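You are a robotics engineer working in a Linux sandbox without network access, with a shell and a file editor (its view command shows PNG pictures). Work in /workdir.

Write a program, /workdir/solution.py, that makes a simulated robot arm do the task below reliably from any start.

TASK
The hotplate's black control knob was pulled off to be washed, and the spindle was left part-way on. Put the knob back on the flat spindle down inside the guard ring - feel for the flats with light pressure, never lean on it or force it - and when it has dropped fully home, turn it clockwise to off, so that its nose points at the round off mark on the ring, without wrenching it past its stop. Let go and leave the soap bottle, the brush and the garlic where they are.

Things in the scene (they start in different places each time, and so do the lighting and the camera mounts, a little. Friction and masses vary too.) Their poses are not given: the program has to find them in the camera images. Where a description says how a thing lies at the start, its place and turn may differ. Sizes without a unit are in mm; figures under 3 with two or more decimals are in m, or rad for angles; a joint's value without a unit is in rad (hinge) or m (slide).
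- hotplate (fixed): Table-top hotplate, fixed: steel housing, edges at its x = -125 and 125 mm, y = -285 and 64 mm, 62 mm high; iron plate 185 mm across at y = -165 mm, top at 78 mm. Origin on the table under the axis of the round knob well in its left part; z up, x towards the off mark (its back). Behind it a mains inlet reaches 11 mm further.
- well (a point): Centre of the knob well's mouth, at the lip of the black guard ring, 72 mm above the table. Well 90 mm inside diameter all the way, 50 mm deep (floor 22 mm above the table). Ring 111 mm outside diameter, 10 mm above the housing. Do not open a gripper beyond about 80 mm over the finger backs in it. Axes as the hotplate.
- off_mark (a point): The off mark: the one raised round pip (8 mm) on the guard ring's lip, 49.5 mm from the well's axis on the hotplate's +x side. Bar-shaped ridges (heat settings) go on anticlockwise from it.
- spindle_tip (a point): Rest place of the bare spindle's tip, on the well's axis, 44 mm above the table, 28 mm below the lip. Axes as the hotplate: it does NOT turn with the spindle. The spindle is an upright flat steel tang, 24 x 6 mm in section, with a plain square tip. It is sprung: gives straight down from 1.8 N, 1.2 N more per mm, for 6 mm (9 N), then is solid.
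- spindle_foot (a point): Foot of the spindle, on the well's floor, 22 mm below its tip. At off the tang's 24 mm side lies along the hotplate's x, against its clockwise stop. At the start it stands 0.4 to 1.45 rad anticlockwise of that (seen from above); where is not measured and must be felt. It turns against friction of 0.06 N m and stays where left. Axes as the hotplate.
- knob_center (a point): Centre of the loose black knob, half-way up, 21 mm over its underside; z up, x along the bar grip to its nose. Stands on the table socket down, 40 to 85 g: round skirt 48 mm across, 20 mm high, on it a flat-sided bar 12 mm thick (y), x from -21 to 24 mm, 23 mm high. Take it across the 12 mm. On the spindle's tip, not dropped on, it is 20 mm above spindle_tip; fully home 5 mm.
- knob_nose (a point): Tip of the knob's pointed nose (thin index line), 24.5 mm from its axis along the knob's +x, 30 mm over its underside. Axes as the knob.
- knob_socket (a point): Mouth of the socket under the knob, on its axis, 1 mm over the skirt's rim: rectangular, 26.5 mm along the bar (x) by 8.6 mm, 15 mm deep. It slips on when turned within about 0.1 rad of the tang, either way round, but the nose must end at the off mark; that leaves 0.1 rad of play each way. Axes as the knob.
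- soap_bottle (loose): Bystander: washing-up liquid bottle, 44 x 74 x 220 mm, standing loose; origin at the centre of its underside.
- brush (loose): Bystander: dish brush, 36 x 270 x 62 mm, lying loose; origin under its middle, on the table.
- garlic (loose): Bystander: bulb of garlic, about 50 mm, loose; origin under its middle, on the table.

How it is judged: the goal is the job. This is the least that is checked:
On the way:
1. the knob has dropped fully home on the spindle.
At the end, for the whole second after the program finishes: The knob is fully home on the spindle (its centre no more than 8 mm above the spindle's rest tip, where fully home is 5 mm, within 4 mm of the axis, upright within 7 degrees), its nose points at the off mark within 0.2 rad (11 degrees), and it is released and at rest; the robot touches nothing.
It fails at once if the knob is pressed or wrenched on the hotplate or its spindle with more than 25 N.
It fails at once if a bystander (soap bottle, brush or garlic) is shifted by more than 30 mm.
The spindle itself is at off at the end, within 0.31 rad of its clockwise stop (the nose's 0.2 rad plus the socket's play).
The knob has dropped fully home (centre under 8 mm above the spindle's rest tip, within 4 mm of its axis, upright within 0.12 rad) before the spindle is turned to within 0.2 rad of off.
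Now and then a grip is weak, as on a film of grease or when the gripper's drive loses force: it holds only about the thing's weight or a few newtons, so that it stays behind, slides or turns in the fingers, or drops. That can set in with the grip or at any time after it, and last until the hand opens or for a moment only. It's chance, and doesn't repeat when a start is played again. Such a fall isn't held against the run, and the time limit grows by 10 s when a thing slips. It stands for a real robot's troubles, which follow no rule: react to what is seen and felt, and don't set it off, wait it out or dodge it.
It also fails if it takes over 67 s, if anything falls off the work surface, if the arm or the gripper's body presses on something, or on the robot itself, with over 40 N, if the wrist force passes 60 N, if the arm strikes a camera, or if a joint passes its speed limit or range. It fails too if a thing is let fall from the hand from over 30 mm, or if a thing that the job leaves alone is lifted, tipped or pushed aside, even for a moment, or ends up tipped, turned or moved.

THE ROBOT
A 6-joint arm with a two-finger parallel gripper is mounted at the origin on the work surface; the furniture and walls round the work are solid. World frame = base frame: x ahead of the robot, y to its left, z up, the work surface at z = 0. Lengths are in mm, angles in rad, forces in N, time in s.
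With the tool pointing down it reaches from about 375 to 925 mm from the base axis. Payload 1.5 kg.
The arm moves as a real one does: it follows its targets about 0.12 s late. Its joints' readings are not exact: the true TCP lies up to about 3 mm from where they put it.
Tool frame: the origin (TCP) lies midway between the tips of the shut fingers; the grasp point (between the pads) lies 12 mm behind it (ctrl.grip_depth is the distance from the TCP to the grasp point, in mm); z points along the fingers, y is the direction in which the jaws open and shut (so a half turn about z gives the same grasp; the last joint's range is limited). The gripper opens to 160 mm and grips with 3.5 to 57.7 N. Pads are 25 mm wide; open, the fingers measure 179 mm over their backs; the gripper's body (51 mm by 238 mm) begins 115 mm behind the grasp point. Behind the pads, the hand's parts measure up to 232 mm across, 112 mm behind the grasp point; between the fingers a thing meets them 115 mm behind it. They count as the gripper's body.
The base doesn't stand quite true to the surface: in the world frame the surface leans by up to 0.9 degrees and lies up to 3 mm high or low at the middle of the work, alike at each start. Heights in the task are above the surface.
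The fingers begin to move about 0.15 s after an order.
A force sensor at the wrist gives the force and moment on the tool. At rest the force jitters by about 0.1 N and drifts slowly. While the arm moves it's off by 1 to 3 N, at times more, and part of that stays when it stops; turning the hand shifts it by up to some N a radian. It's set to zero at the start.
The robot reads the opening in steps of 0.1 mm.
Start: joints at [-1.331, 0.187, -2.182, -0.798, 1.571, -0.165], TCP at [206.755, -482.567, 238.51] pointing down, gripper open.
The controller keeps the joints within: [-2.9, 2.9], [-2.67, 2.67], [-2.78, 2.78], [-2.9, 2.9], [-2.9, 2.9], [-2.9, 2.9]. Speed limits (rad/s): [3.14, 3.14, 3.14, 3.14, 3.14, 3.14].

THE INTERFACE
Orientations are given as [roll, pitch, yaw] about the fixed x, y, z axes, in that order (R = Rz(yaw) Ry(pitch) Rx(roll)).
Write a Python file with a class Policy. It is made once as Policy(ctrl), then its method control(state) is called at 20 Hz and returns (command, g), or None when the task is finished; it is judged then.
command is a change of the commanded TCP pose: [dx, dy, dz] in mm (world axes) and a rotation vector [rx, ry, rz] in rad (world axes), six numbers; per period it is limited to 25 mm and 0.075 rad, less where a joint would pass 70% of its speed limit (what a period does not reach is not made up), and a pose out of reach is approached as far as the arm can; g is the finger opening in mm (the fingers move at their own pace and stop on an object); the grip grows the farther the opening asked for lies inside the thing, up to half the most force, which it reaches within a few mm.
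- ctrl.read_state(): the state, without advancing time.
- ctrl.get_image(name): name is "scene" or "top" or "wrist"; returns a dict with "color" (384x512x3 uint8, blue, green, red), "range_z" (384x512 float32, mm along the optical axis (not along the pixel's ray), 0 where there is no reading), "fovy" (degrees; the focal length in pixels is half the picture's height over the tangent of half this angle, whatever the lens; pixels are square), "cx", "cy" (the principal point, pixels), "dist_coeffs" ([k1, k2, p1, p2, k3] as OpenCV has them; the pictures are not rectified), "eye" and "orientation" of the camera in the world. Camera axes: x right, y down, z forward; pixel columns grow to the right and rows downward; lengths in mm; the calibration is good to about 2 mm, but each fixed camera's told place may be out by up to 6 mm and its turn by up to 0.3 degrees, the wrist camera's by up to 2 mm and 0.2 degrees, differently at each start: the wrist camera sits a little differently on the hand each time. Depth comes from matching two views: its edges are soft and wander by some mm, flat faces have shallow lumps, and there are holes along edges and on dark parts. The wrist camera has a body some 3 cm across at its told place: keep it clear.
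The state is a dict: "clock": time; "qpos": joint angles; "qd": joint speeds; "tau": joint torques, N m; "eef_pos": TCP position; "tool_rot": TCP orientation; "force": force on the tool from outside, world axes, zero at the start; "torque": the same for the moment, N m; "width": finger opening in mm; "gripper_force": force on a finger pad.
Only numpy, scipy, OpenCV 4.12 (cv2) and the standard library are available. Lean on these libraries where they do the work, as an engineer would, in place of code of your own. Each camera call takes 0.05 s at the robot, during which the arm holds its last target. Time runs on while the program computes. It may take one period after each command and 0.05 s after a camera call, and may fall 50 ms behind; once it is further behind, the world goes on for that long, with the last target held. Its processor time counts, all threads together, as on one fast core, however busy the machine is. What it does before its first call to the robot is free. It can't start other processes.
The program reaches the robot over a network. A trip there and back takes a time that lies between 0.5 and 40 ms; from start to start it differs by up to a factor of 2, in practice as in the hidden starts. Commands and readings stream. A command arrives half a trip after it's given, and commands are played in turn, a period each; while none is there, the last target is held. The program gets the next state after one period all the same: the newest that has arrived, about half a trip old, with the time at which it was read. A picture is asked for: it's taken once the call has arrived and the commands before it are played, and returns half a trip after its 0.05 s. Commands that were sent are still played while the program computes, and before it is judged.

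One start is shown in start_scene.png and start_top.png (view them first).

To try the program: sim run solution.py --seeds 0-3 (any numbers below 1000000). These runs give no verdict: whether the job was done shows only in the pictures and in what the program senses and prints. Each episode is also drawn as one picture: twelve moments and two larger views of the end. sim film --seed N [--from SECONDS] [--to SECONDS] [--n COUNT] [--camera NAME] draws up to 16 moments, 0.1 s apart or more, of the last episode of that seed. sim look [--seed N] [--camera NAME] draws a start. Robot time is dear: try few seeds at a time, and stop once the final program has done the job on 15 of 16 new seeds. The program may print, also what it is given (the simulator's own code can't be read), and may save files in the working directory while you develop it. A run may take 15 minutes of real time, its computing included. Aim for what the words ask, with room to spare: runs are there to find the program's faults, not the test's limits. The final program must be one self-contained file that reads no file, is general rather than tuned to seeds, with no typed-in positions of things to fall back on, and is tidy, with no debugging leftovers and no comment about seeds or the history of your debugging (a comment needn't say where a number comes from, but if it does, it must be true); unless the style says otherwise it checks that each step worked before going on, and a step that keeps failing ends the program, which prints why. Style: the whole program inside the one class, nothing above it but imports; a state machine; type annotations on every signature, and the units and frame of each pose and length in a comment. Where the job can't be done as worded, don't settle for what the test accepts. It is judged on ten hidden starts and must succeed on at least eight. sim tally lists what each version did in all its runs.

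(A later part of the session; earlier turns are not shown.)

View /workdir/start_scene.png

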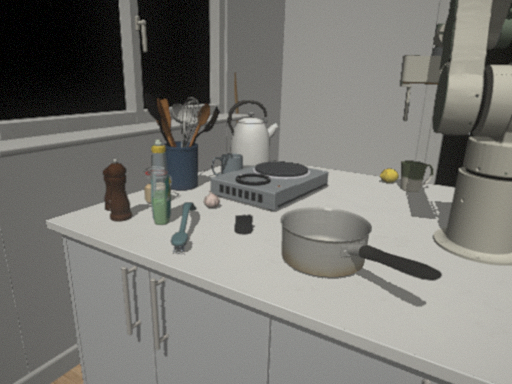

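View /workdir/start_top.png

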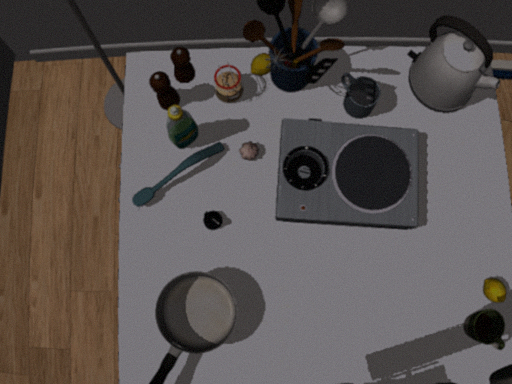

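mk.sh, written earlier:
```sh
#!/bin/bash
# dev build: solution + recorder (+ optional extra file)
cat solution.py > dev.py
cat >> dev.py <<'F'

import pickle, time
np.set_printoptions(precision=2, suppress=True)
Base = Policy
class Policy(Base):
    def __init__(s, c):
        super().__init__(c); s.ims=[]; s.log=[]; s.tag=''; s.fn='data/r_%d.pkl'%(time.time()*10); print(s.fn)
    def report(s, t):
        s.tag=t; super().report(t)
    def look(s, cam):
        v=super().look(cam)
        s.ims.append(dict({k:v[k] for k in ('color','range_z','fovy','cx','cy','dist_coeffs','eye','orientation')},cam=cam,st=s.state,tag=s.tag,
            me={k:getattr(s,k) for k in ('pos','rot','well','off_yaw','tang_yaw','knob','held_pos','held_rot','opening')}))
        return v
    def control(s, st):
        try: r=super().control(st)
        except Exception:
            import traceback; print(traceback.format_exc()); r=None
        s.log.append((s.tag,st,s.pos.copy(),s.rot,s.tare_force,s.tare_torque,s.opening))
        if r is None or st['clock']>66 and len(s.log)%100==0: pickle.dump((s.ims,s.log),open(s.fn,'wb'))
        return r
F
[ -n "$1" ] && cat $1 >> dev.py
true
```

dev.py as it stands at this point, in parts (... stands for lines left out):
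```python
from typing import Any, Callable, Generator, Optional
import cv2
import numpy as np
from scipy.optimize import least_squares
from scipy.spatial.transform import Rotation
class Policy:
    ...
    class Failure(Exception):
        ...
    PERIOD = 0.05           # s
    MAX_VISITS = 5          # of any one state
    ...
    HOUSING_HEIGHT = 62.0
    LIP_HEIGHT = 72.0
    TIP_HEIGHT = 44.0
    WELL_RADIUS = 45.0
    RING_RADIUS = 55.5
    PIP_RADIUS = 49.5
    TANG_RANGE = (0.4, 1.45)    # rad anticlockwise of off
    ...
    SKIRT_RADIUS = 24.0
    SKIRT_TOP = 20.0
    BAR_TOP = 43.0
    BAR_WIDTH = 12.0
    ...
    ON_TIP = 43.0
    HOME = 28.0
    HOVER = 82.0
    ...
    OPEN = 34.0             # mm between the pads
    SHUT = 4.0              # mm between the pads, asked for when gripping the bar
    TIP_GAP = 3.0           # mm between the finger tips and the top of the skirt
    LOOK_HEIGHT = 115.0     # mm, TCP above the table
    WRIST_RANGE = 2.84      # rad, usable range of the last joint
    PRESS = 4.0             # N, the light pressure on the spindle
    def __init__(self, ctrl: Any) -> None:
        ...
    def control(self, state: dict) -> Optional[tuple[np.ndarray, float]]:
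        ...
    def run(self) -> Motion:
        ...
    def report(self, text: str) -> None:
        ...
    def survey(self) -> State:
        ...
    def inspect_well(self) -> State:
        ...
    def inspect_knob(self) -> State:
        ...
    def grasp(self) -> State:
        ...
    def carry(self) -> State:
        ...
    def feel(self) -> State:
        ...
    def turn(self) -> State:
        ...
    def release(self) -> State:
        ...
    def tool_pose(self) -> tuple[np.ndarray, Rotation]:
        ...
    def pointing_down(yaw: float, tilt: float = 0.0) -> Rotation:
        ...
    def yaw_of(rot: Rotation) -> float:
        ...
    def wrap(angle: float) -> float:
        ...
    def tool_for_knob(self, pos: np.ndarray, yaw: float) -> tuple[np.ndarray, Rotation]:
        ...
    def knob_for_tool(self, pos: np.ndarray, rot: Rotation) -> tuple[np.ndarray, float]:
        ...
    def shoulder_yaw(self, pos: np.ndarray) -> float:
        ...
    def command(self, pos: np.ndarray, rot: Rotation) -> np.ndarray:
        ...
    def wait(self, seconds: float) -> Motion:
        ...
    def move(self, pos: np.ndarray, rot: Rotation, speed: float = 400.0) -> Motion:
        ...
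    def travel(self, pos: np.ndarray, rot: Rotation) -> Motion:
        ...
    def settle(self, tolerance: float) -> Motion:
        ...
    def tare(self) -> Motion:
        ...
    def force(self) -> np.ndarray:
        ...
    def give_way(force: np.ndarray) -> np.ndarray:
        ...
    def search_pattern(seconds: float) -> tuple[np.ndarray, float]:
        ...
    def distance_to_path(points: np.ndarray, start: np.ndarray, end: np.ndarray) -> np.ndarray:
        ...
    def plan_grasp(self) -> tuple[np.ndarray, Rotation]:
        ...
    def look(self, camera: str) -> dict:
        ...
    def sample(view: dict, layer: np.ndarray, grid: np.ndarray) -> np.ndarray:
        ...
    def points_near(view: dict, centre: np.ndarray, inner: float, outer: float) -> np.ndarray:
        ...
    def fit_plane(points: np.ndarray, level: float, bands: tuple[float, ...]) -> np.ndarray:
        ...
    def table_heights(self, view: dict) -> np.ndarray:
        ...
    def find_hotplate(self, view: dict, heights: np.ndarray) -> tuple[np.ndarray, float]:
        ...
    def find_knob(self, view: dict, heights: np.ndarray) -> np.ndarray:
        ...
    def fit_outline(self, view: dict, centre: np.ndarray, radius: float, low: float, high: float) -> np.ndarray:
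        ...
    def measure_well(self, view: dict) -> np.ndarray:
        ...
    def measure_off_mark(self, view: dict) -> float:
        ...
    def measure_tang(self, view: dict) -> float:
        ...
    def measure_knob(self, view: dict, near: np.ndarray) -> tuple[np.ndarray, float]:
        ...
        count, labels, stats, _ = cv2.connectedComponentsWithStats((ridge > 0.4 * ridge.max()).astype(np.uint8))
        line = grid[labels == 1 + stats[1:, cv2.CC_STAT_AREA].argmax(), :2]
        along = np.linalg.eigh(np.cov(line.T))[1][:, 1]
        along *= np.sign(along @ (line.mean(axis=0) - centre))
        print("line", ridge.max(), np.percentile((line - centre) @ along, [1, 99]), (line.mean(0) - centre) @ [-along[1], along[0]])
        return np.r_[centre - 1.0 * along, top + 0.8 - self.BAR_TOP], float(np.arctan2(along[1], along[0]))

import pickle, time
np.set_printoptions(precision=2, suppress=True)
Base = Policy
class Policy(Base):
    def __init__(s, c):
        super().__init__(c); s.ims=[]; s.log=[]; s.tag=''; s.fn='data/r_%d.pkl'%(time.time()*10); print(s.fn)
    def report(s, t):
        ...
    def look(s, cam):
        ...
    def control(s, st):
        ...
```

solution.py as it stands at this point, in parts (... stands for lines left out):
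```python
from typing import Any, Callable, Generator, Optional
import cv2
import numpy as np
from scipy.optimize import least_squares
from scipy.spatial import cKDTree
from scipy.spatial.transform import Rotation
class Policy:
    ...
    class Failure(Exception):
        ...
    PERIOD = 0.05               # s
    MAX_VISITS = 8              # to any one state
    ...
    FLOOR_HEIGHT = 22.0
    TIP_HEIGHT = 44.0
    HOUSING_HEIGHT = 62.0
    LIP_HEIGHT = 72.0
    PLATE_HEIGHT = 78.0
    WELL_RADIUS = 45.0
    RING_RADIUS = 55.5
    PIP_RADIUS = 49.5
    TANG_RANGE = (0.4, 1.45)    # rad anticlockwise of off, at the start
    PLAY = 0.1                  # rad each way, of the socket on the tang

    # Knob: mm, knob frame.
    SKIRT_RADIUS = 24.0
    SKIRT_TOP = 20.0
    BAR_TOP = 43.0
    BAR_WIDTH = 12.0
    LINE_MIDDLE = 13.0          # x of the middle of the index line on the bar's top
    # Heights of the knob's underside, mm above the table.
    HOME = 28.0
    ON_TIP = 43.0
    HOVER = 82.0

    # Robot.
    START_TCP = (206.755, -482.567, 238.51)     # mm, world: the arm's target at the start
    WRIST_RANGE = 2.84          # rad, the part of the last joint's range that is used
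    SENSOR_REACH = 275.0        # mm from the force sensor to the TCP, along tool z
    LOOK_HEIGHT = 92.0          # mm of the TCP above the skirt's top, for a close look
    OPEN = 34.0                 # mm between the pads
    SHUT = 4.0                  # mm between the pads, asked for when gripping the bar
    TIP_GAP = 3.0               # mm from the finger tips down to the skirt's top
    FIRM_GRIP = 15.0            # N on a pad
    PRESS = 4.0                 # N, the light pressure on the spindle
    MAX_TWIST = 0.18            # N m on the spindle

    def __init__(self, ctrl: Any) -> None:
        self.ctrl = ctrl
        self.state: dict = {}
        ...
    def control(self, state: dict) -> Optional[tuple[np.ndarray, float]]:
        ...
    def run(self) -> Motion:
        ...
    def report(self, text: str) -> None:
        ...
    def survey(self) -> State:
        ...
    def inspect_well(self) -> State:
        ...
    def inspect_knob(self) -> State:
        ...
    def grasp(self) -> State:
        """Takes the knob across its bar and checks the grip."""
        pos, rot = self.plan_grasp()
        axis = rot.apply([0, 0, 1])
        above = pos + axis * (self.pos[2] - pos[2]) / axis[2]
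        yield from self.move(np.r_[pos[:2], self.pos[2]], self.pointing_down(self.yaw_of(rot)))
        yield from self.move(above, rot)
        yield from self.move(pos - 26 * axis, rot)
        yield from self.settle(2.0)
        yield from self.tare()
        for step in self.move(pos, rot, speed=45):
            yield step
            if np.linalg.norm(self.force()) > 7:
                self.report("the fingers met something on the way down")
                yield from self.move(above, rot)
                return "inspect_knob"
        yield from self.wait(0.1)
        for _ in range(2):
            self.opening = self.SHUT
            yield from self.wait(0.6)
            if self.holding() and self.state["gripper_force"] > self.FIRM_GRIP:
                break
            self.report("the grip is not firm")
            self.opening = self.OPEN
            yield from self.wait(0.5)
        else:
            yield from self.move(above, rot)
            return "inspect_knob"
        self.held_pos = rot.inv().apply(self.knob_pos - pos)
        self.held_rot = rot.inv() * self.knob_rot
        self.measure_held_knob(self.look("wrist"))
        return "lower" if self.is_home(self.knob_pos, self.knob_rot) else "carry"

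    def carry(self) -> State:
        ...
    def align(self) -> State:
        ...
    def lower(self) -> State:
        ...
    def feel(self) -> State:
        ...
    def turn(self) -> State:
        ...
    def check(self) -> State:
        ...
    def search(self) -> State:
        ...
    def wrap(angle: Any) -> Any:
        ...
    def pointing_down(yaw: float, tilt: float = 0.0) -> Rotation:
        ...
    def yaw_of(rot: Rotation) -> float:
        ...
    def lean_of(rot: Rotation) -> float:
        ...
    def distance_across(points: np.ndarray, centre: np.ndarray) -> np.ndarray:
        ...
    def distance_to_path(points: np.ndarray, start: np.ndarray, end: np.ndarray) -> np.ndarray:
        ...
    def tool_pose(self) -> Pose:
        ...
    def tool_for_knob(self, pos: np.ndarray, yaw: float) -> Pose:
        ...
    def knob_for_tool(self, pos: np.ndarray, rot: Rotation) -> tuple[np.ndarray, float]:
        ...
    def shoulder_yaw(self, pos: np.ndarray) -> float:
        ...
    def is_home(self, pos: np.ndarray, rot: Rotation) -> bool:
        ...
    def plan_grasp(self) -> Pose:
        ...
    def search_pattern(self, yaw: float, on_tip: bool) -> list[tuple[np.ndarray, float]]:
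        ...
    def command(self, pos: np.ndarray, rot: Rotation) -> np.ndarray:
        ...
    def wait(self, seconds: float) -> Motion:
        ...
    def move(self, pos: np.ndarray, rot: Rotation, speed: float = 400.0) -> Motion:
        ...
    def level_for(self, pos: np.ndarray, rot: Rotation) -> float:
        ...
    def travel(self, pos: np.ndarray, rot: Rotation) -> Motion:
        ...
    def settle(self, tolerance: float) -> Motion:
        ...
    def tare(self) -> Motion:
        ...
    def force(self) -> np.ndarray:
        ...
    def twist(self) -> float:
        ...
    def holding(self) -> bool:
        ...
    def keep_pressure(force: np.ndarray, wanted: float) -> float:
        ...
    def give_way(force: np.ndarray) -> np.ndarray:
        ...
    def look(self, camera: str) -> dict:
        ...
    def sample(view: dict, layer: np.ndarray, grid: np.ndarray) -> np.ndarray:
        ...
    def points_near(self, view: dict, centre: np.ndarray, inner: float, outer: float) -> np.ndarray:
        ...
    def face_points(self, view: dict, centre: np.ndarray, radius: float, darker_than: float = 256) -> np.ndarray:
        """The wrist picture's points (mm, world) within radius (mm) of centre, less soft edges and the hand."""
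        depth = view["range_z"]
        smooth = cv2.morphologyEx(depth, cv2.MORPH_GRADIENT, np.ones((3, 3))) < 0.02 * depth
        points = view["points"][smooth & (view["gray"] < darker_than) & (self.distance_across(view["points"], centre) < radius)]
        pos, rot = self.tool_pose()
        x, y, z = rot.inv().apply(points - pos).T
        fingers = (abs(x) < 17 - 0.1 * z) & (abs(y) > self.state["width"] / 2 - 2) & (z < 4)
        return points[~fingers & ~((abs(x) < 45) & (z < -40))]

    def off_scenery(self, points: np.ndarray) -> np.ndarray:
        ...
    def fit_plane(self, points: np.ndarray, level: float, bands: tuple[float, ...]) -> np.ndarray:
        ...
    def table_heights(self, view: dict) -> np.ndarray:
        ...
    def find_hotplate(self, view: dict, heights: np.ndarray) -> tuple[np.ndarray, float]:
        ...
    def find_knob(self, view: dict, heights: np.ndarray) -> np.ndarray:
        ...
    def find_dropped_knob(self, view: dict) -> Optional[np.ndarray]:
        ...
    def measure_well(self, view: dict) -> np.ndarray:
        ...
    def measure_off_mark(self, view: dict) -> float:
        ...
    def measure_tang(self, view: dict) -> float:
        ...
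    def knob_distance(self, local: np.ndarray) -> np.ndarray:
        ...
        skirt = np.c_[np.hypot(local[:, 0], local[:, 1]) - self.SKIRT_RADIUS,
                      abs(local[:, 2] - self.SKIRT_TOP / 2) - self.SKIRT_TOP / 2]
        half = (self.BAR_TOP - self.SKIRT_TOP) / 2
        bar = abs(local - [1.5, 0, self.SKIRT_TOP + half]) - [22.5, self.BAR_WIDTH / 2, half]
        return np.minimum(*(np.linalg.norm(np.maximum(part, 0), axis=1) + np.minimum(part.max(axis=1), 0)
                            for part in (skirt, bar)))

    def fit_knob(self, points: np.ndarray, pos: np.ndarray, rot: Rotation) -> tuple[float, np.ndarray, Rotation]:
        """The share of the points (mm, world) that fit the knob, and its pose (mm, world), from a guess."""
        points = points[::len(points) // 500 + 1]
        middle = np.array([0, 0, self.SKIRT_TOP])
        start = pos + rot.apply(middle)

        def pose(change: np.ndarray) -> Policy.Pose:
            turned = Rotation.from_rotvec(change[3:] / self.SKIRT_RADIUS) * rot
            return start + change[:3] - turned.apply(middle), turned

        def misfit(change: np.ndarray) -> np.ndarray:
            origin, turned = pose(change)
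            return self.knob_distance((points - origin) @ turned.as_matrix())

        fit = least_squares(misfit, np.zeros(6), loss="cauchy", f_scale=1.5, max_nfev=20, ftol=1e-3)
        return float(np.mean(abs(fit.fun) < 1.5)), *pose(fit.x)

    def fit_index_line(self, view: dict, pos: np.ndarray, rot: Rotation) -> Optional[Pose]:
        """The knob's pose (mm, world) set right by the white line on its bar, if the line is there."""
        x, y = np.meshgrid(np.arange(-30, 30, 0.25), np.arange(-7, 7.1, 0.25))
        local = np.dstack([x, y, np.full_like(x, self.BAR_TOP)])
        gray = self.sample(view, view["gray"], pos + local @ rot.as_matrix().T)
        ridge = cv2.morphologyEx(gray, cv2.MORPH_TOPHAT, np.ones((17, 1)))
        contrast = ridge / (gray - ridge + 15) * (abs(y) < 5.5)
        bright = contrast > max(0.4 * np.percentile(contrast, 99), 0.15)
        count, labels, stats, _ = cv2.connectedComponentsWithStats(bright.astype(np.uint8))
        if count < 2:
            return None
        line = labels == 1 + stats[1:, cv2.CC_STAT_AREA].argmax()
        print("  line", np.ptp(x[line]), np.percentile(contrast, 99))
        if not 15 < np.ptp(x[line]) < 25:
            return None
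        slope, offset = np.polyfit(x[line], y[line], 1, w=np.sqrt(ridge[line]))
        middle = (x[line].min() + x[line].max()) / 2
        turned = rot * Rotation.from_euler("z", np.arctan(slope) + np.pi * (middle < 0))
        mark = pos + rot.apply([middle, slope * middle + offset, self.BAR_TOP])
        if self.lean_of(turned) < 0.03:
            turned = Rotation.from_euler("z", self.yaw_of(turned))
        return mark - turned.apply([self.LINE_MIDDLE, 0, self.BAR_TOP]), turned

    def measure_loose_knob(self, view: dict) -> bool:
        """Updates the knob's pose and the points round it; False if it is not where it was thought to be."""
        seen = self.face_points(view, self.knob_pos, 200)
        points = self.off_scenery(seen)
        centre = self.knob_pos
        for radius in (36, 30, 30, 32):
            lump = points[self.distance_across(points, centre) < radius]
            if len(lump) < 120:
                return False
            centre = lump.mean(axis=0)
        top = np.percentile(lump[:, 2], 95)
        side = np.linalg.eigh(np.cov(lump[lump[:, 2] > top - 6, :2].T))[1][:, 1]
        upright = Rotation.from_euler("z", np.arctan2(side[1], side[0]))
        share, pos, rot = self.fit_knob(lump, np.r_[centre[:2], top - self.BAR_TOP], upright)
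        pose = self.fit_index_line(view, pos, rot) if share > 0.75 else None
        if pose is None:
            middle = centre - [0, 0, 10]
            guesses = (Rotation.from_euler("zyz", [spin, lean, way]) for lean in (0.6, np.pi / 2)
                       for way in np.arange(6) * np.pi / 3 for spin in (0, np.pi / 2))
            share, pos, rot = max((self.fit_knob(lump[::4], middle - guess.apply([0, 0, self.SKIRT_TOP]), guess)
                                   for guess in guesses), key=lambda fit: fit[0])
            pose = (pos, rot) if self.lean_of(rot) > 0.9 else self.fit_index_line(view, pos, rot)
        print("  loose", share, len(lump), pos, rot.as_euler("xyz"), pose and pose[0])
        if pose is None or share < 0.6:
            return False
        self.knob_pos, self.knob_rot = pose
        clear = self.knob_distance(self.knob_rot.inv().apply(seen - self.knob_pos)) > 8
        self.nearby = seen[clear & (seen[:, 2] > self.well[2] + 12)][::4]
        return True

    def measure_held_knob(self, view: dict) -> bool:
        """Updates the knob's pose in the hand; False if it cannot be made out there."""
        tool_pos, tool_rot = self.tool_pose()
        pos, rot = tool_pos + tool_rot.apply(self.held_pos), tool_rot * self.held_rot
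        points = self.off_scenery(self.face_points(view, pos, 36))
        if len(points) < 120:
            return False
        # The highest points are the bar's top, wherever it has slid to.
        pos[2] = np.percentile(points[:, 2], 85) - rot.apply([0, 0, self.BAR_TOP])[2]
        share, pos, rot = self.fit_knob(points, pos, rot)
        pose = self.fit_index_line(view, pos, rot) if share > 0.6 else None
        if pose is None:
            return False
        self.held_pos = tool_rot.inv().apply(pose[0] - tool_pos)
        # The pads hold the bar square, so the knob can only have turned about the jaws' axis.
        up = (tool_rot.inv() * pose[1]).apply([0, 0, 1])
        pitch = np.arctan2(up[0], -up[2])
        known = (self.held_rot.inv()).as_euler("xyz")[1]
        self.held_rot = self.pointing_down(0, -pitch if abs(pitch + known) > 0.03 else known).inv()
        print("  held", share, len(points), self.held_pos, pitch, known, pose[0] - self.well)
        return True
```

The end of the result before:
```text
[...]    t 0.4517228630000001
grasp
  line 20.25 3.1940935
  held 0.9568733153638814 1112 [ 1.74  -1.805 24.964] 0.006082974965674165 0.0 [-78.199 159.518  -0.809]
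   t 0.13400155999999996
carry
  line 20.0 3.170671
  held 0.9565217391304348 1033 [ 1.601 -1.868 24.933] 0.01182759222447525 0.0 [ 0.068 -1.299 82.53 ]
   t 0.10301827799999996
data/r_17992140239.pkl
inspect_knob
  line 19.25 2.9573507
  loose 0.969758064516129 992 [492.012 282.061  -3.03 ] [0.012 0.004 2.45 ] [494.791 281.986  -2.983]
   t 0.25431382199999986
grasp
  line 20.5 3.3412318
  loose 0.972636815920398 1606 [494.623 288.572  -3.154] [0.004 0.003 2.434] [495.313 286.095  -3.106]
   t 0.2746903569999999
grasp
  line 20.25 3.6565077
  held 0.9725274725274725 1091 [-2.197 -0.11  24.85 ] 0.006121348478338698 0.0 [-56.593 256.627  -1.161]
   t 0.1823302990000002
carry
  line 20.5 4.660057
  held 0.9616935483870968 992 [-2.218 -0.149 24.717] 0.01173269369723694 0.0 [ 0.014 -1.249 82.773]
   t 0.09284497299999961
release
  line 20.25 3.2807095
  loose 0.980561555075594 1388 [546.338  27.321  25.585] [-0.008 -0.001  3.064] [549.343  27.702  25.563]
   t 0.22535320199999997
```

```bash
cd /workdir; python3 - <<'E'
s=open('solution.py').read()
s=s.replace("SENSOR_REACH = 275.0","SENSOR_REACH = 255.0")
s=s.replace("        self.held_rot = rot.inv() * self.knob_rot\n","        self.held_rot = self.pointing_down(0, (self.knob_rot.inv() * rot).as_euler(\"xyz\")[1]).inv()\n")
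open('solution.py','w').write(s)
E
./mk.sh; sim run dev.py --seeds 1;  sim run dev.py --seeds 9; sim run dev.py --seeds 3-4
```

```text
seed 1: ran (23.68 s, 0.05 s of it while the program computed)
  peaks (forces smoothed over 0.04 s; joint_speed as a share of its limit): {'wrist_N': 5.57, 'joint_speed': 0.52}
  printed:
    data/r_17992145219.pkl
      0.0 s  survey
      0.1 s  inspect_well
      3.2 s  inspect_knob
      line 17.5 0.8860252
      loose 0.967741935483871 1209 [482.21 239.15  -1.02] [ 0.01 -0.01  3.03] [483.68 240.65  -1.12]
      4.4 s  grasp
    plan 15.0 0 0
      line 20.0 3.1915843
      held 0.9187675070028011 713 [ 0.94 -1.79 23.52] 0.000429443235798336 0.0 [-78.18 160.38  -0.91]
      8.6 s  carry
     11.3 s  align
      line 20.0 2.9327056
      held 0.9855072463768116 552 [ 1.6  -3.35 23.46] -0.008670684868132803 0.0 [-0.88  1.12 81.78]
     11.9 s  lower
      line 20.25 3.0037608
      held 0.9622641509433962 741 [ 2.   -3.37 23.51] -0.018443765871772617 0.0 [ 0.77  0.24 39.85]
     14.1 s  feel
     16.1 s  lower
      line 20.5 3.0599985
      held 0.9512987012987013 616 [ 1.14 -1.78 23.45] 0.0002210154590398071 0.0 [ 0.13 -1.5  25.19]
     17.7 s  turn
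     20.8 s  check
      line 19.75 3.2512543
      loose 0.9724310776942355 1195 [559.77  83.78  27.13] [ 0.01 -0.01 -3.1 ] [562.67  84.32  26.9 ]
     22.3 s  knob -0.6 mm from home, nose -0.01 rad from off
     22.3 s  done
seed 1 drawn, picture: /workdir/pics/film_9_1.png
1 run
seed 9: ran (29.27 s, 0.05 s of it while the program computed)
  peaks (forces smoothed over 0.04 s; joint_speed as a share of its limit): {'wrist_N': 3.72, 'joint_speed': 0.46}
  printed:
    data/r_17992145652.pkl
      0.0 s  survey
      0.1 s  inspect_well
      3.1 s  inspect_knob
      line 17.0 0.8503492
      loose 0.9794520547945206 1313 [567.36 309.71  -2.97] [0.   0.01 0.75] [571.19 310.87  -2.89]
      5.7 s  grasp
    plan 6.553071741840938 0 -0.15
    plan 15.0 0.2 0
      line 21.0 1.2600281
      held 0.957345971563981 1265 [ 4.04  0.52 24.63] -0.20032564143128456 0.19999999999999996 [ 94.19 400.95  -1.89]
     12.9 s  carry
     18.7 s  align
      line 21.0 2.3490992
      held 0.9673659673659674 858 [ 4.29  0.35 24.58] -0.19979194257954863 0.19999999999999996 [ 0.05 -0.25 81.9 ]
     19.3 s  lower
      line 21.25 2.672284
      held 0.9585921325051759 966 [ 4.35  0.29 24.67] -0.20068427357034793 0.19999999999999996 [ 0.16 -0.2  25.59]
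     22.6 s  turn
     26.4 s  check
      line 20.75 3.2776494
      loose 0.9660194174757282 1645 [474.99 -90.17  27.4 ] [-0.   -0.01 -3.08] [477.17 -88.55  27.27]
     27.9 s  knob -0.5 mm from home, nose -0.02 rad from off
     27.9 s  done
seed 9 drawn, picture: /workdir/pics/film_10_9.png
1 run
seed 3: ran (24.98 s)
  peaks (forces smoothed over 0.04 s; joint_speed as a share of its limit): {'wrist_N': 3.04, 'joint_speed': 0.41}
  printed:
    data/r_17992146234.pkl
      0.0 s  survey
      0.1 s  inspect_well
      3.0 s  inspect_knob
      line 16.25 2.0988119
      loose 0.9668367346938775 784 [431.25 302.32  -1.77] [ 0.   -0.02 -3.01] [434.97 303.34  -1.6 ]
      4.8 s  grasp
    plan 15.0 0 0
      line 20.5 2.9975257
      held 0.9706666666666667 749 [-1.21 -3.02 23.22] 0.001863456877431517 0.0 [-120.58  368.07   -1.28]
     10.2 s  carry
     14.3 s  align
      line 19.75 2.8604443
      held 0.9848942598187311 661 [-1.27 -0.3  23.2 ] -0.00043501344832287984 0.0 [ 1.13 -2.69 81.68]
     15.0 s  lower
      line 20.25 2.8789184
      held 0.9628378378378378 591 [-0.96 -0.44 18.05] 0.00010820018512360107 0.0 [ 0.27  0.32 25.49]
     19.4 s  turn
     22.1 s  check
      line 20.0 2.2923598
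      loose 0.9838274932614556 1111 [554.21 -66.72  27.23] [-0.   -0.01  3.06] [557.15 -65.87  27.05]
     23.6 s  knob -0.6 mm from home, nose -0.02 rad from off
     23.6 s  done
seed 4: ran (22.02 s)
  peaks (forces smoothed over 0.04 s; joint_speed as a share of its limit): {'wrist_N': 3.24, 'joint_speed': 0.4}
  printed:
    data/r_17992146234.pkl
      0.0 s  survey
      0.1 s  inspect_well
      2.8 s  inspect_knob
      line 16.75 1.8028243
      loose 0.9209401709401709 936 [471.46 406.54  -4.35] [0.02 0.   1.51] [470.74 401.75  -4.3 ]
      4.7 s  grasp
    plan 15.0 0 0
      line 20.25 2.196874
      held 0.9510309278350515 775 [ 0.66 -0.45 23.34] 0.00013078019740141855 0.0 [-45.95 429.4   -2.28]
      8.7 s  carry
     11.5 s  align
      line 20.25 3.6021523
      held 0.9508196721311475 731 [ 0.76 -0.38 23.31] -0.00036456751274951233 0.0 [-0.3   0.35 81.83]
     12.1 s  lower
      line 20.25 3.8367383
      held 0.9537275064267352 777 [ 0.59 -0.47 22.57] 0.0007021901299255912 0.0 [ 0.16 -0.04 25.82]
     15.5 s  turn
     19.2 s  check
      line 20.25 3.0713549
      loose 0.9366391184573003 1088 [517.45 -28.35  25.32] [ 0.   -0.01  2.91] [515.99 -25.68  25.23]
     20.7 s  knob -0.6 mm from home, nose -0.02 rad from off
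     20.7 s  done
seed 3 drawn, picture: /workdir/pics/film_12_3.png
seed 4 drawn, picture: /workdir/pics/film_12_4.png
2 run
```

```bash
cd /workdir; sed -i "s|'data/r_%d.pkl'%(time.time()\*10)|'data/r_%d_%s.pkl'%(time.time()%100000,os.urandom(2).hex())|; s/^import pickle, time/import pickle, time, os/" mk.sh; python3 plot.py data/r_17992145219.pkl 7 23 data/r_17992146234.pkl 7 24; sim film --seed 9 --from 6 --to 17 --n 12
```

View /workdir/p.png

View /workdir/pics/film_10_9.png

```text
picture: /workdir/pics/part_0_9.png
```

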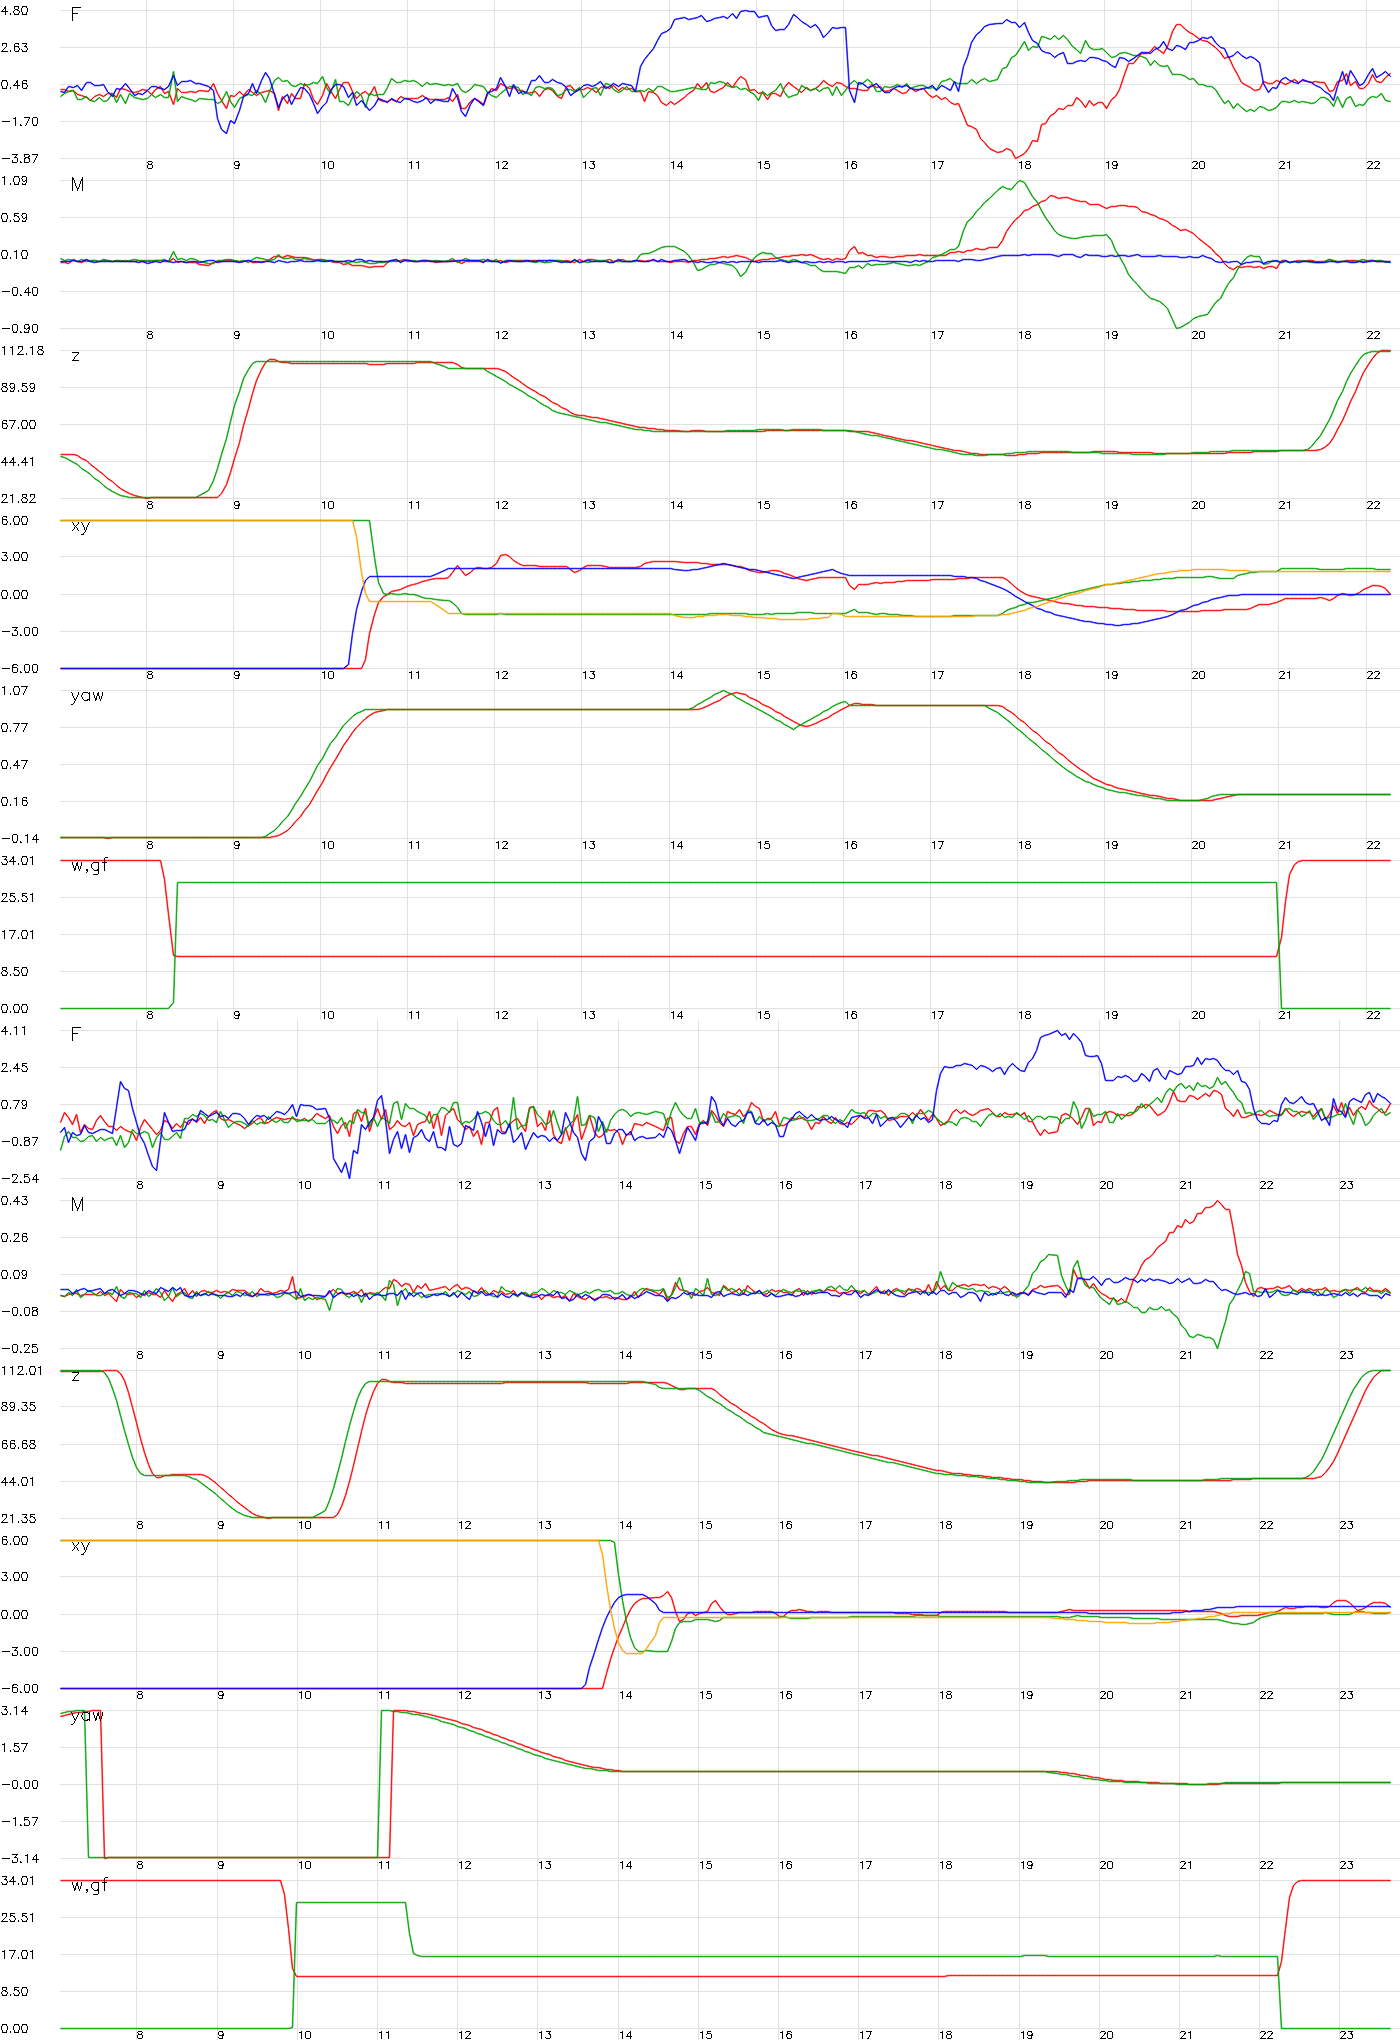

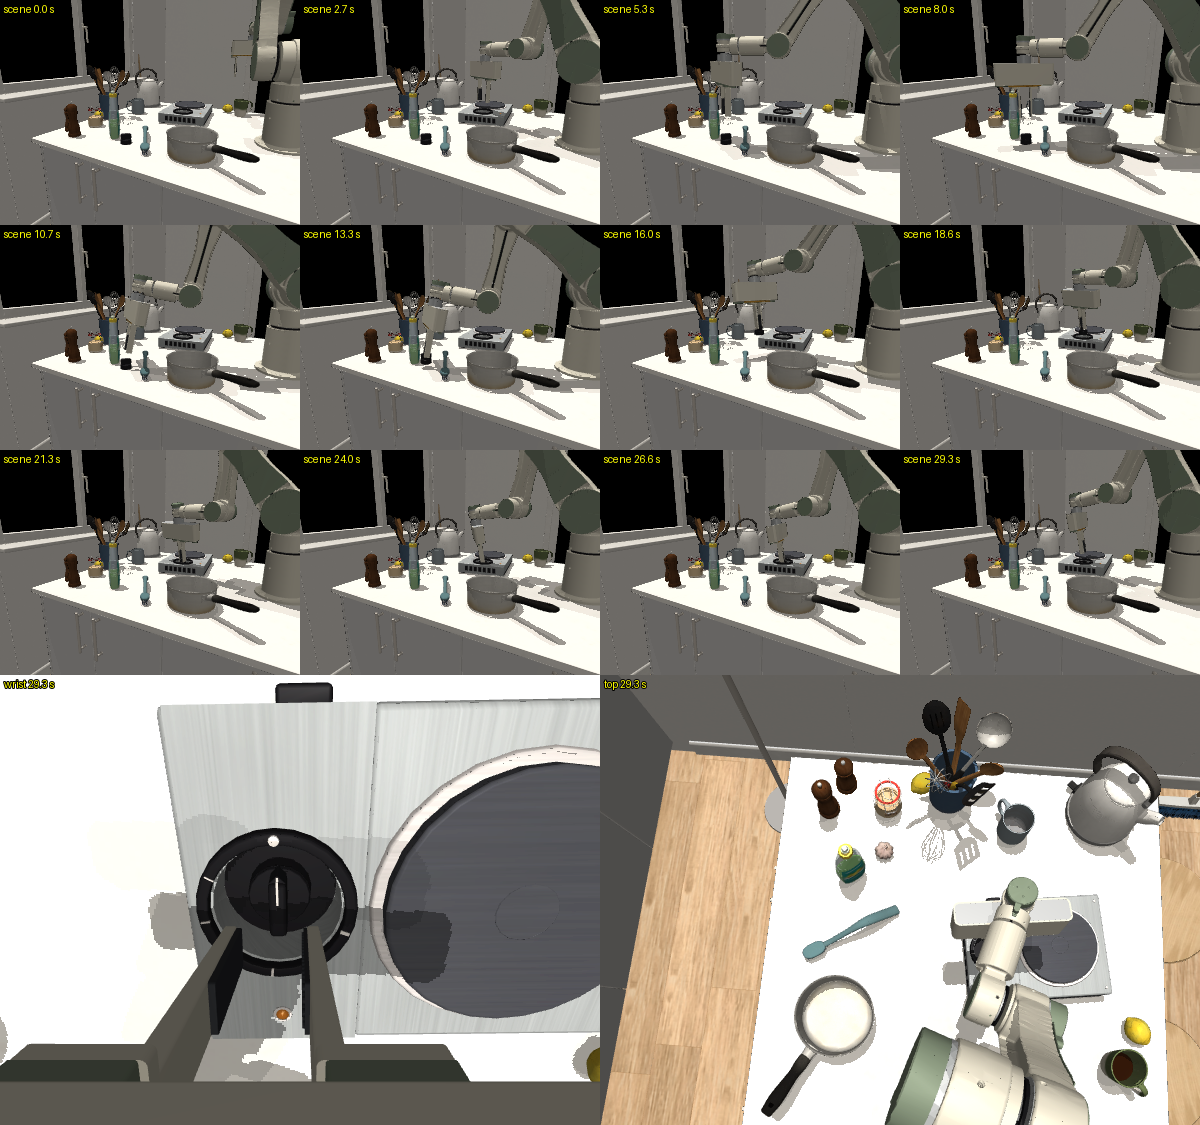

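```bash
cd /workdir; python3 - <<'E'
s=open('solution.py').read()
def rep(a,b):
    global s
    assert s.count(a)==1,a
    s=s.replace(a,b)
rep("FIRM_GRIP = 15.0 ","FIRM_GRIP = 25.0 ")
rep("- 2) & (z < 4)","- 2) & (z < 0)")
rep('''    def fit_knob(self, points: np.ndarray, pos: np.ndarray, rot: Rotation) -> tuple[float, np.ndarray, Rotation]:
        """The share of the points (mm, world) that fit the knob, and its pose (mm, world), from a guess."""
''','''    def fit_knob(self, points: np.ndarray, pos: np.ndarray, rot: Rotation,
                 axes: np.ndarray = np.eye(3)) -> tuple[float, np.ndarray, Rotation]:
        """The share of the points (mm, world) that fit the knob, and its pose (mm, world).

        The fit starts from the pose given, and may turn it about the axes given (knob frame).
        """
''')
rep("turned = Rotation.from_rotvec(change[3:] / self.SKIRT_RADIUS) * rot","turned = rot * Rotation.from_rotvec(change[3:] @ axes / self.SKIRT_RADIUS)")
rep("least_squares(misfit, np.zeros(6),","least_squares(misfit, np.zeros(3 + len(axes)),")
rep("if not 15 < np.ptp","if not 12 < np.ptp")
rep('''        """The knob's pose (mm, world) set right by the white line on its bar, if the line is there."""''',
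'''        """The middle (mm, world) of the white line on the bar of a knob at about this pose (mm, world),
        and the knob's orientation according to that line; None if there is no line."""''')
rep('''        mark = pos + rot.apply([middle, slope * middle + offset, self.BAR_TOP])
        if self.lean_of(turned) < 0.03:
            turned = Rotation.from_euler("z", self.yaw_of(turned))
        return mark - turned.apply([self.LINE_MIDDLE, 0, self.BAR_TOP]), turned
''','''        return pos + rot.apply([middle, slope * middle + offset, self.BAR_TOP]), turned
''')
rep("LINE_MIDDLE = 13.0          # x of the middle of the index line on the bar's top","LINE_MIDDLE = (13.0, 0.0, BAR_TOP)          # of the white index line")
a=s.index("        pose = self.fit_index_line(view, pos, rot) if share > 0.75"); b=s.index("        clear = self.knob_distance")
s=s[:a]+'''        line = self.fit_index_line(view, pos, rot) if share > 0.8 else None
        if line is None:
            middle = centre - [0, 0, 10]
            guesses = (Rotation.from_euler("zyz", [spin, lean, way]) for lean in (0.6, np.pi / 2)
                       for way in np.arange(6) * np.pi / 3 for spin in (0, np.pi / 2))
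            share, pos, rot = max((self.fit_knob(lump[::4], middle - guess.apply([0, 0, self.SKIRT_TOP]), guess)
                                   for guess in guesses), key=lambda fit: fit[0])
            line = self.fit_index_line(view, pos, rot)
        print("  loose", share, len(lump), pos, rot.as_euler("xyz"), self.lean_of(rot), line and line[0])
        if share < 0.6 or (line is None and self.lean_of(rot) < 0.9):
            return False
        if line is not None:
            rot = line[1] if self.lean_of(rot) > 0.05 else Rotation.from_euler("z", self.yaw_of(line[1]))
            pos = line[0] - rot.apply(self.LINE_MIDDLE)
        self.knob_pos, self.knob_rot = pos, rot
'''+s[b:]
a=s.index("        share, pos, rot = self.fit_knob(points, pos, rot)\n")
s=s[:a]+'''        # The pads hold the bar square, so the knob can only have turned about the jaws' axis.
        share, pos, seen = self.fit_knob(points, pos, rot, axes=np.array([[0.0, 1.0, 0.0]]))
        line = self.fit_index_line(view, pos, seen) if share > 0.6 else None
        if line is None:
            return False
        if (rot.inv() * seen).magnitude() > 0.03:
            self.held_rot = tool_rot.inv() * seen
        self.held_pos = tool_rot.inv().apply(line[0] - tool_pos) - self.held_rot.apply(self.LINE_MIDDLE)
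        print("  held", share, len(points), self.held_pos, (rot.inv() * seen).as_rotvec()[1])
        return True
'''
open('solution.py','w').write(s)
E
cat > inj.sh <<'E'
# usage: inj.sh seed tag condition
cat > x.txt <<F
Rec = Policy
class Policy(Rec):
    t0=None; tl=None
    def control(s, st):
        r=super().control(st)
        if r is None: return r
        if s.tag=='$2' and s.tl is None: s.tl=st['clock']
        if s.t0 is None and s.tag=='$2':
            t=st['clock']-s.tl; d=np.linalg.norm((st['eef_pos']-s.well)[:2]); z=st['eef_pos'][2]
            if $3: s.t0=st['clock']; print('INJECT',s.t0,st['eef_pos'],d)
        if s.t0 is not None and st['clock']-s.t0<0.4: return r[0],12.8
        return r
F
./mk.sh x.txt; cp dev.py inj.py; ./mk.sh; sim run inj.py --seeds $1 | grep -v '  line '
E
bash inj.sh 5 carry 't>1.1'; bash inj.sh 6 carry 'd<170'; bash inj.sh 7 lower 't>0.0'; bash inj.sh 8 carry 'd<50'
```

```text
seed 5: ran (14.45 s, 0.28 s of it while the program computed)
  peaks (forces smoothed over 0.04 s; joint_speed as a share of its limit): {'wrist_N': 2.22, 'joint_speed': 0.54}
  printed:
    data/r_14739_49ea.pkl
      0.0 s  survey
      0.1 s  inspect_well
      3.1 s  inspect_knob
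      loose 0.9669421487603306 1087 [471.47 242.86  -3.95] [ 0.01 -0.01  2.78] 0.014814997936119142 [485.04 235.72  38.91]
      4.3 s  grasp
    plan 15.0 0 0
      held 0.9585798816568047 1014 [ 0.28  0.14 22.65] -0.002908660776064066
      8.6 s  carry
    INJECT 9.7 [480.75 214.57 104.27] 147.8889794708217
     10.5 s  search
     11.7 s  inspect_knob
      loose 0.6460905349794238 969 [520.26 166.54  13.  ] [0.27 1.04 1.09] 1.0620270260398796 None
     12.8 s  grasp
     12.8 s  gave up in grasp: the knob has fallen over
seed 5 drawn, picture: /workdir/pics/film_13_5.png
1 run
seed 6: ran (36.83 s)
  peaks (forces smoothed over 0.04 s; joint_speed as a share of its limit): {'wrist_N': 4.11, 'joint_speed': 0.49}
  printed:
    data/r_14777_469e.pkl
      0.0 s  survey
      0.1 s  inspect_well
      3.0 s  inspect_knob
      loose 0.9352051835853131 926 [507.   187.71  -1.38] [0.   0.01 1.32] 0.007076926035775028 [500.38 174.77  41.73]
      4.4 s  grasp
    plan 15.0 0 0
      held 0.9438202247191011 890 [-1.87  0.23 22.72] -0.012642623486993737
     10.5 s  carry
    INJECT 12.9 [485.94 100.18 104.35] 169.95467687423155
     15.2 s  search
     16.6 s  inspect_knob
      loose 0.9478672985781991 843 [492.16  85.36  -0.82] [ 0.01 -0.01  2.76] 0.01445876621334134 [503.33  77.52  42.14]
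     17.7 s  grasp
    plan 15.0 0 0
      held 0.9692622950819673 976 [-1.03  0.24 22.6 ] -0.0073596248298128586
     22.7 s  carry
     25.8 s  align
      held 0.9513513513513514 1109 [-0.92  0.21 22.58] 0.003077647879961488
     26.4 s  lower
      held 0.9356136820925554 994 [-0.86  0.24 22.56] -0.0024062223172201585
     29.7 s  turn
     34.0 s  check
      loose 0.9744245524296675 1173 [447.43 -65.82  28.16] [-0.   -0.01  3.14] 0.009805356555299663 [463.44 -65.1   71.03]
     35.5 s  knob -0.6 mm from home, nose -0.00 rad from off
     35.5 s  done
seed 6 drawn, picture: /workdir/pics/film_14_6.png
1 run
seed 7: ran (21.72 s, 0.06 s of it while the program computed)
  peaks (forces smoothed over 0.04 s; joint_speed as a share of its limit): {'wrist_N': 4.59, 'joint_speed': 0.28}
  printed:
    data/r_14842_b2db.pkl
      0.0 s  survey
      0.1 s  inspect_well
      2.8 s  inspect_knob
      loose 0.9471264367816092 870 [523.74 149.26  -2.19] [ 0.   -0.01 -2.43] 0.013019874254844382 [535.24 161.67  40.59]
      3.9 s  grasp
    plan 15.0 0 0
      held 0.9696132596685083 1084 [ 0.34 -0.83 22.7 ] -0.0034763043959894434
      6.9 s  carry
      8.8 s  align
      held 0.9652173913043478 919 [ 0.4  -0.83 22.55] -0.00504423609055464
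      9.4 s  lower
    INJECT 9.4083 [505.9   -0.85  99.53] 0.8053081314252591
     10.2 s  search
     11.4 s  inspect_knob
      loose 0.9371980676328503 827 [508.54   1.37  26.37] [ 0.   -0.03 -2.66] 0.029685078282704454 [517.82   7.11  69.07]
     12.3 s  grasp
    plan 14.641884388295187 0 0
      held 0.9476082004555809 878 [ 0.51 -0.89 22.3 ] -0.0061769207298085155
     15.1 s  lower
      held 0.9491017964071856 1000 [ 0.43 -0.91 22.3 ] -0.00030014102421897966
     15.7 s  turn
     18.8 s  check
      loose 0.9699570815450643 931 [504.62   3.82  26.5 ] [ 0.   -0.02  3.  ] 0.018808887089902162 [519.77  -0.08  69.22]
     20.3 s  knob -0.8 mm from home, nose -0.01 rad from off
     20.3 s  done
seed 7 drawn, picture: /workdir/pics/film_15_7.png
1 run
seed 8: ran (23.75 s, 0.07 s of it while the program computed)
  peaks (forces smoothed over 0.04 s; joint_speed as a share of its limit): {'wrist_N': 6.1, 'joint_speed': 0.4}
  printed:
    data/r_14890_18eb.pkl
      0.0 s  survey
      0.1 s  inspect_well
      3.2 s  inspect_knob
      loose 0.9441489361702128 1127 [448.33 229.95  -1.95] [0.   0.01 2.07] 0.007424247199048455 [439.8  243.44  40.94]
      4.4 s  grasp
    plan 15.0 0 0
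      held 0.9441176470588235 1020 [-0.34 -0.93 22.67] -0.0006226274954261009
      8.6 s  carry
    INJECT 10.0167 [488.65  90.53 102.71] 47.65607499253616
     10.8 s  search
     12.0 s  inspect_knob
      loose 0.9465648854961832 1179 [504.95  46.64  26.58] [-0.    0.02  1.38] 0.02056762551487442 [505.46  58.01  69.36]
     12.8 s  grasp
    plan 13.525705255671388 0 0
    plan 14.464461990373346 0 0.15
      held 0.9624217118997912 958 [-0.22 -0.78 22.5 ] -0.019261022960337094
     15.9 s  lower
      held 0.9705093833780161 1119 [-0.12 -0.77 22.46] -0.012612876353515342
     16.4 s  turn
     20.8 s  check
      loose 0.961038961038961 1153 [499.85  45.33  26.72] [ 0.   -0.01 -3.03] 0.014806292476020824 [514.42  48.92  69.5 ]
     22.3 s  knob -0.7 mm from home, nose -0.01 rad from off
     22.3 s  done
seed 8 drawn, picture: /workdir/pics/film_16_8.png
1 run
```

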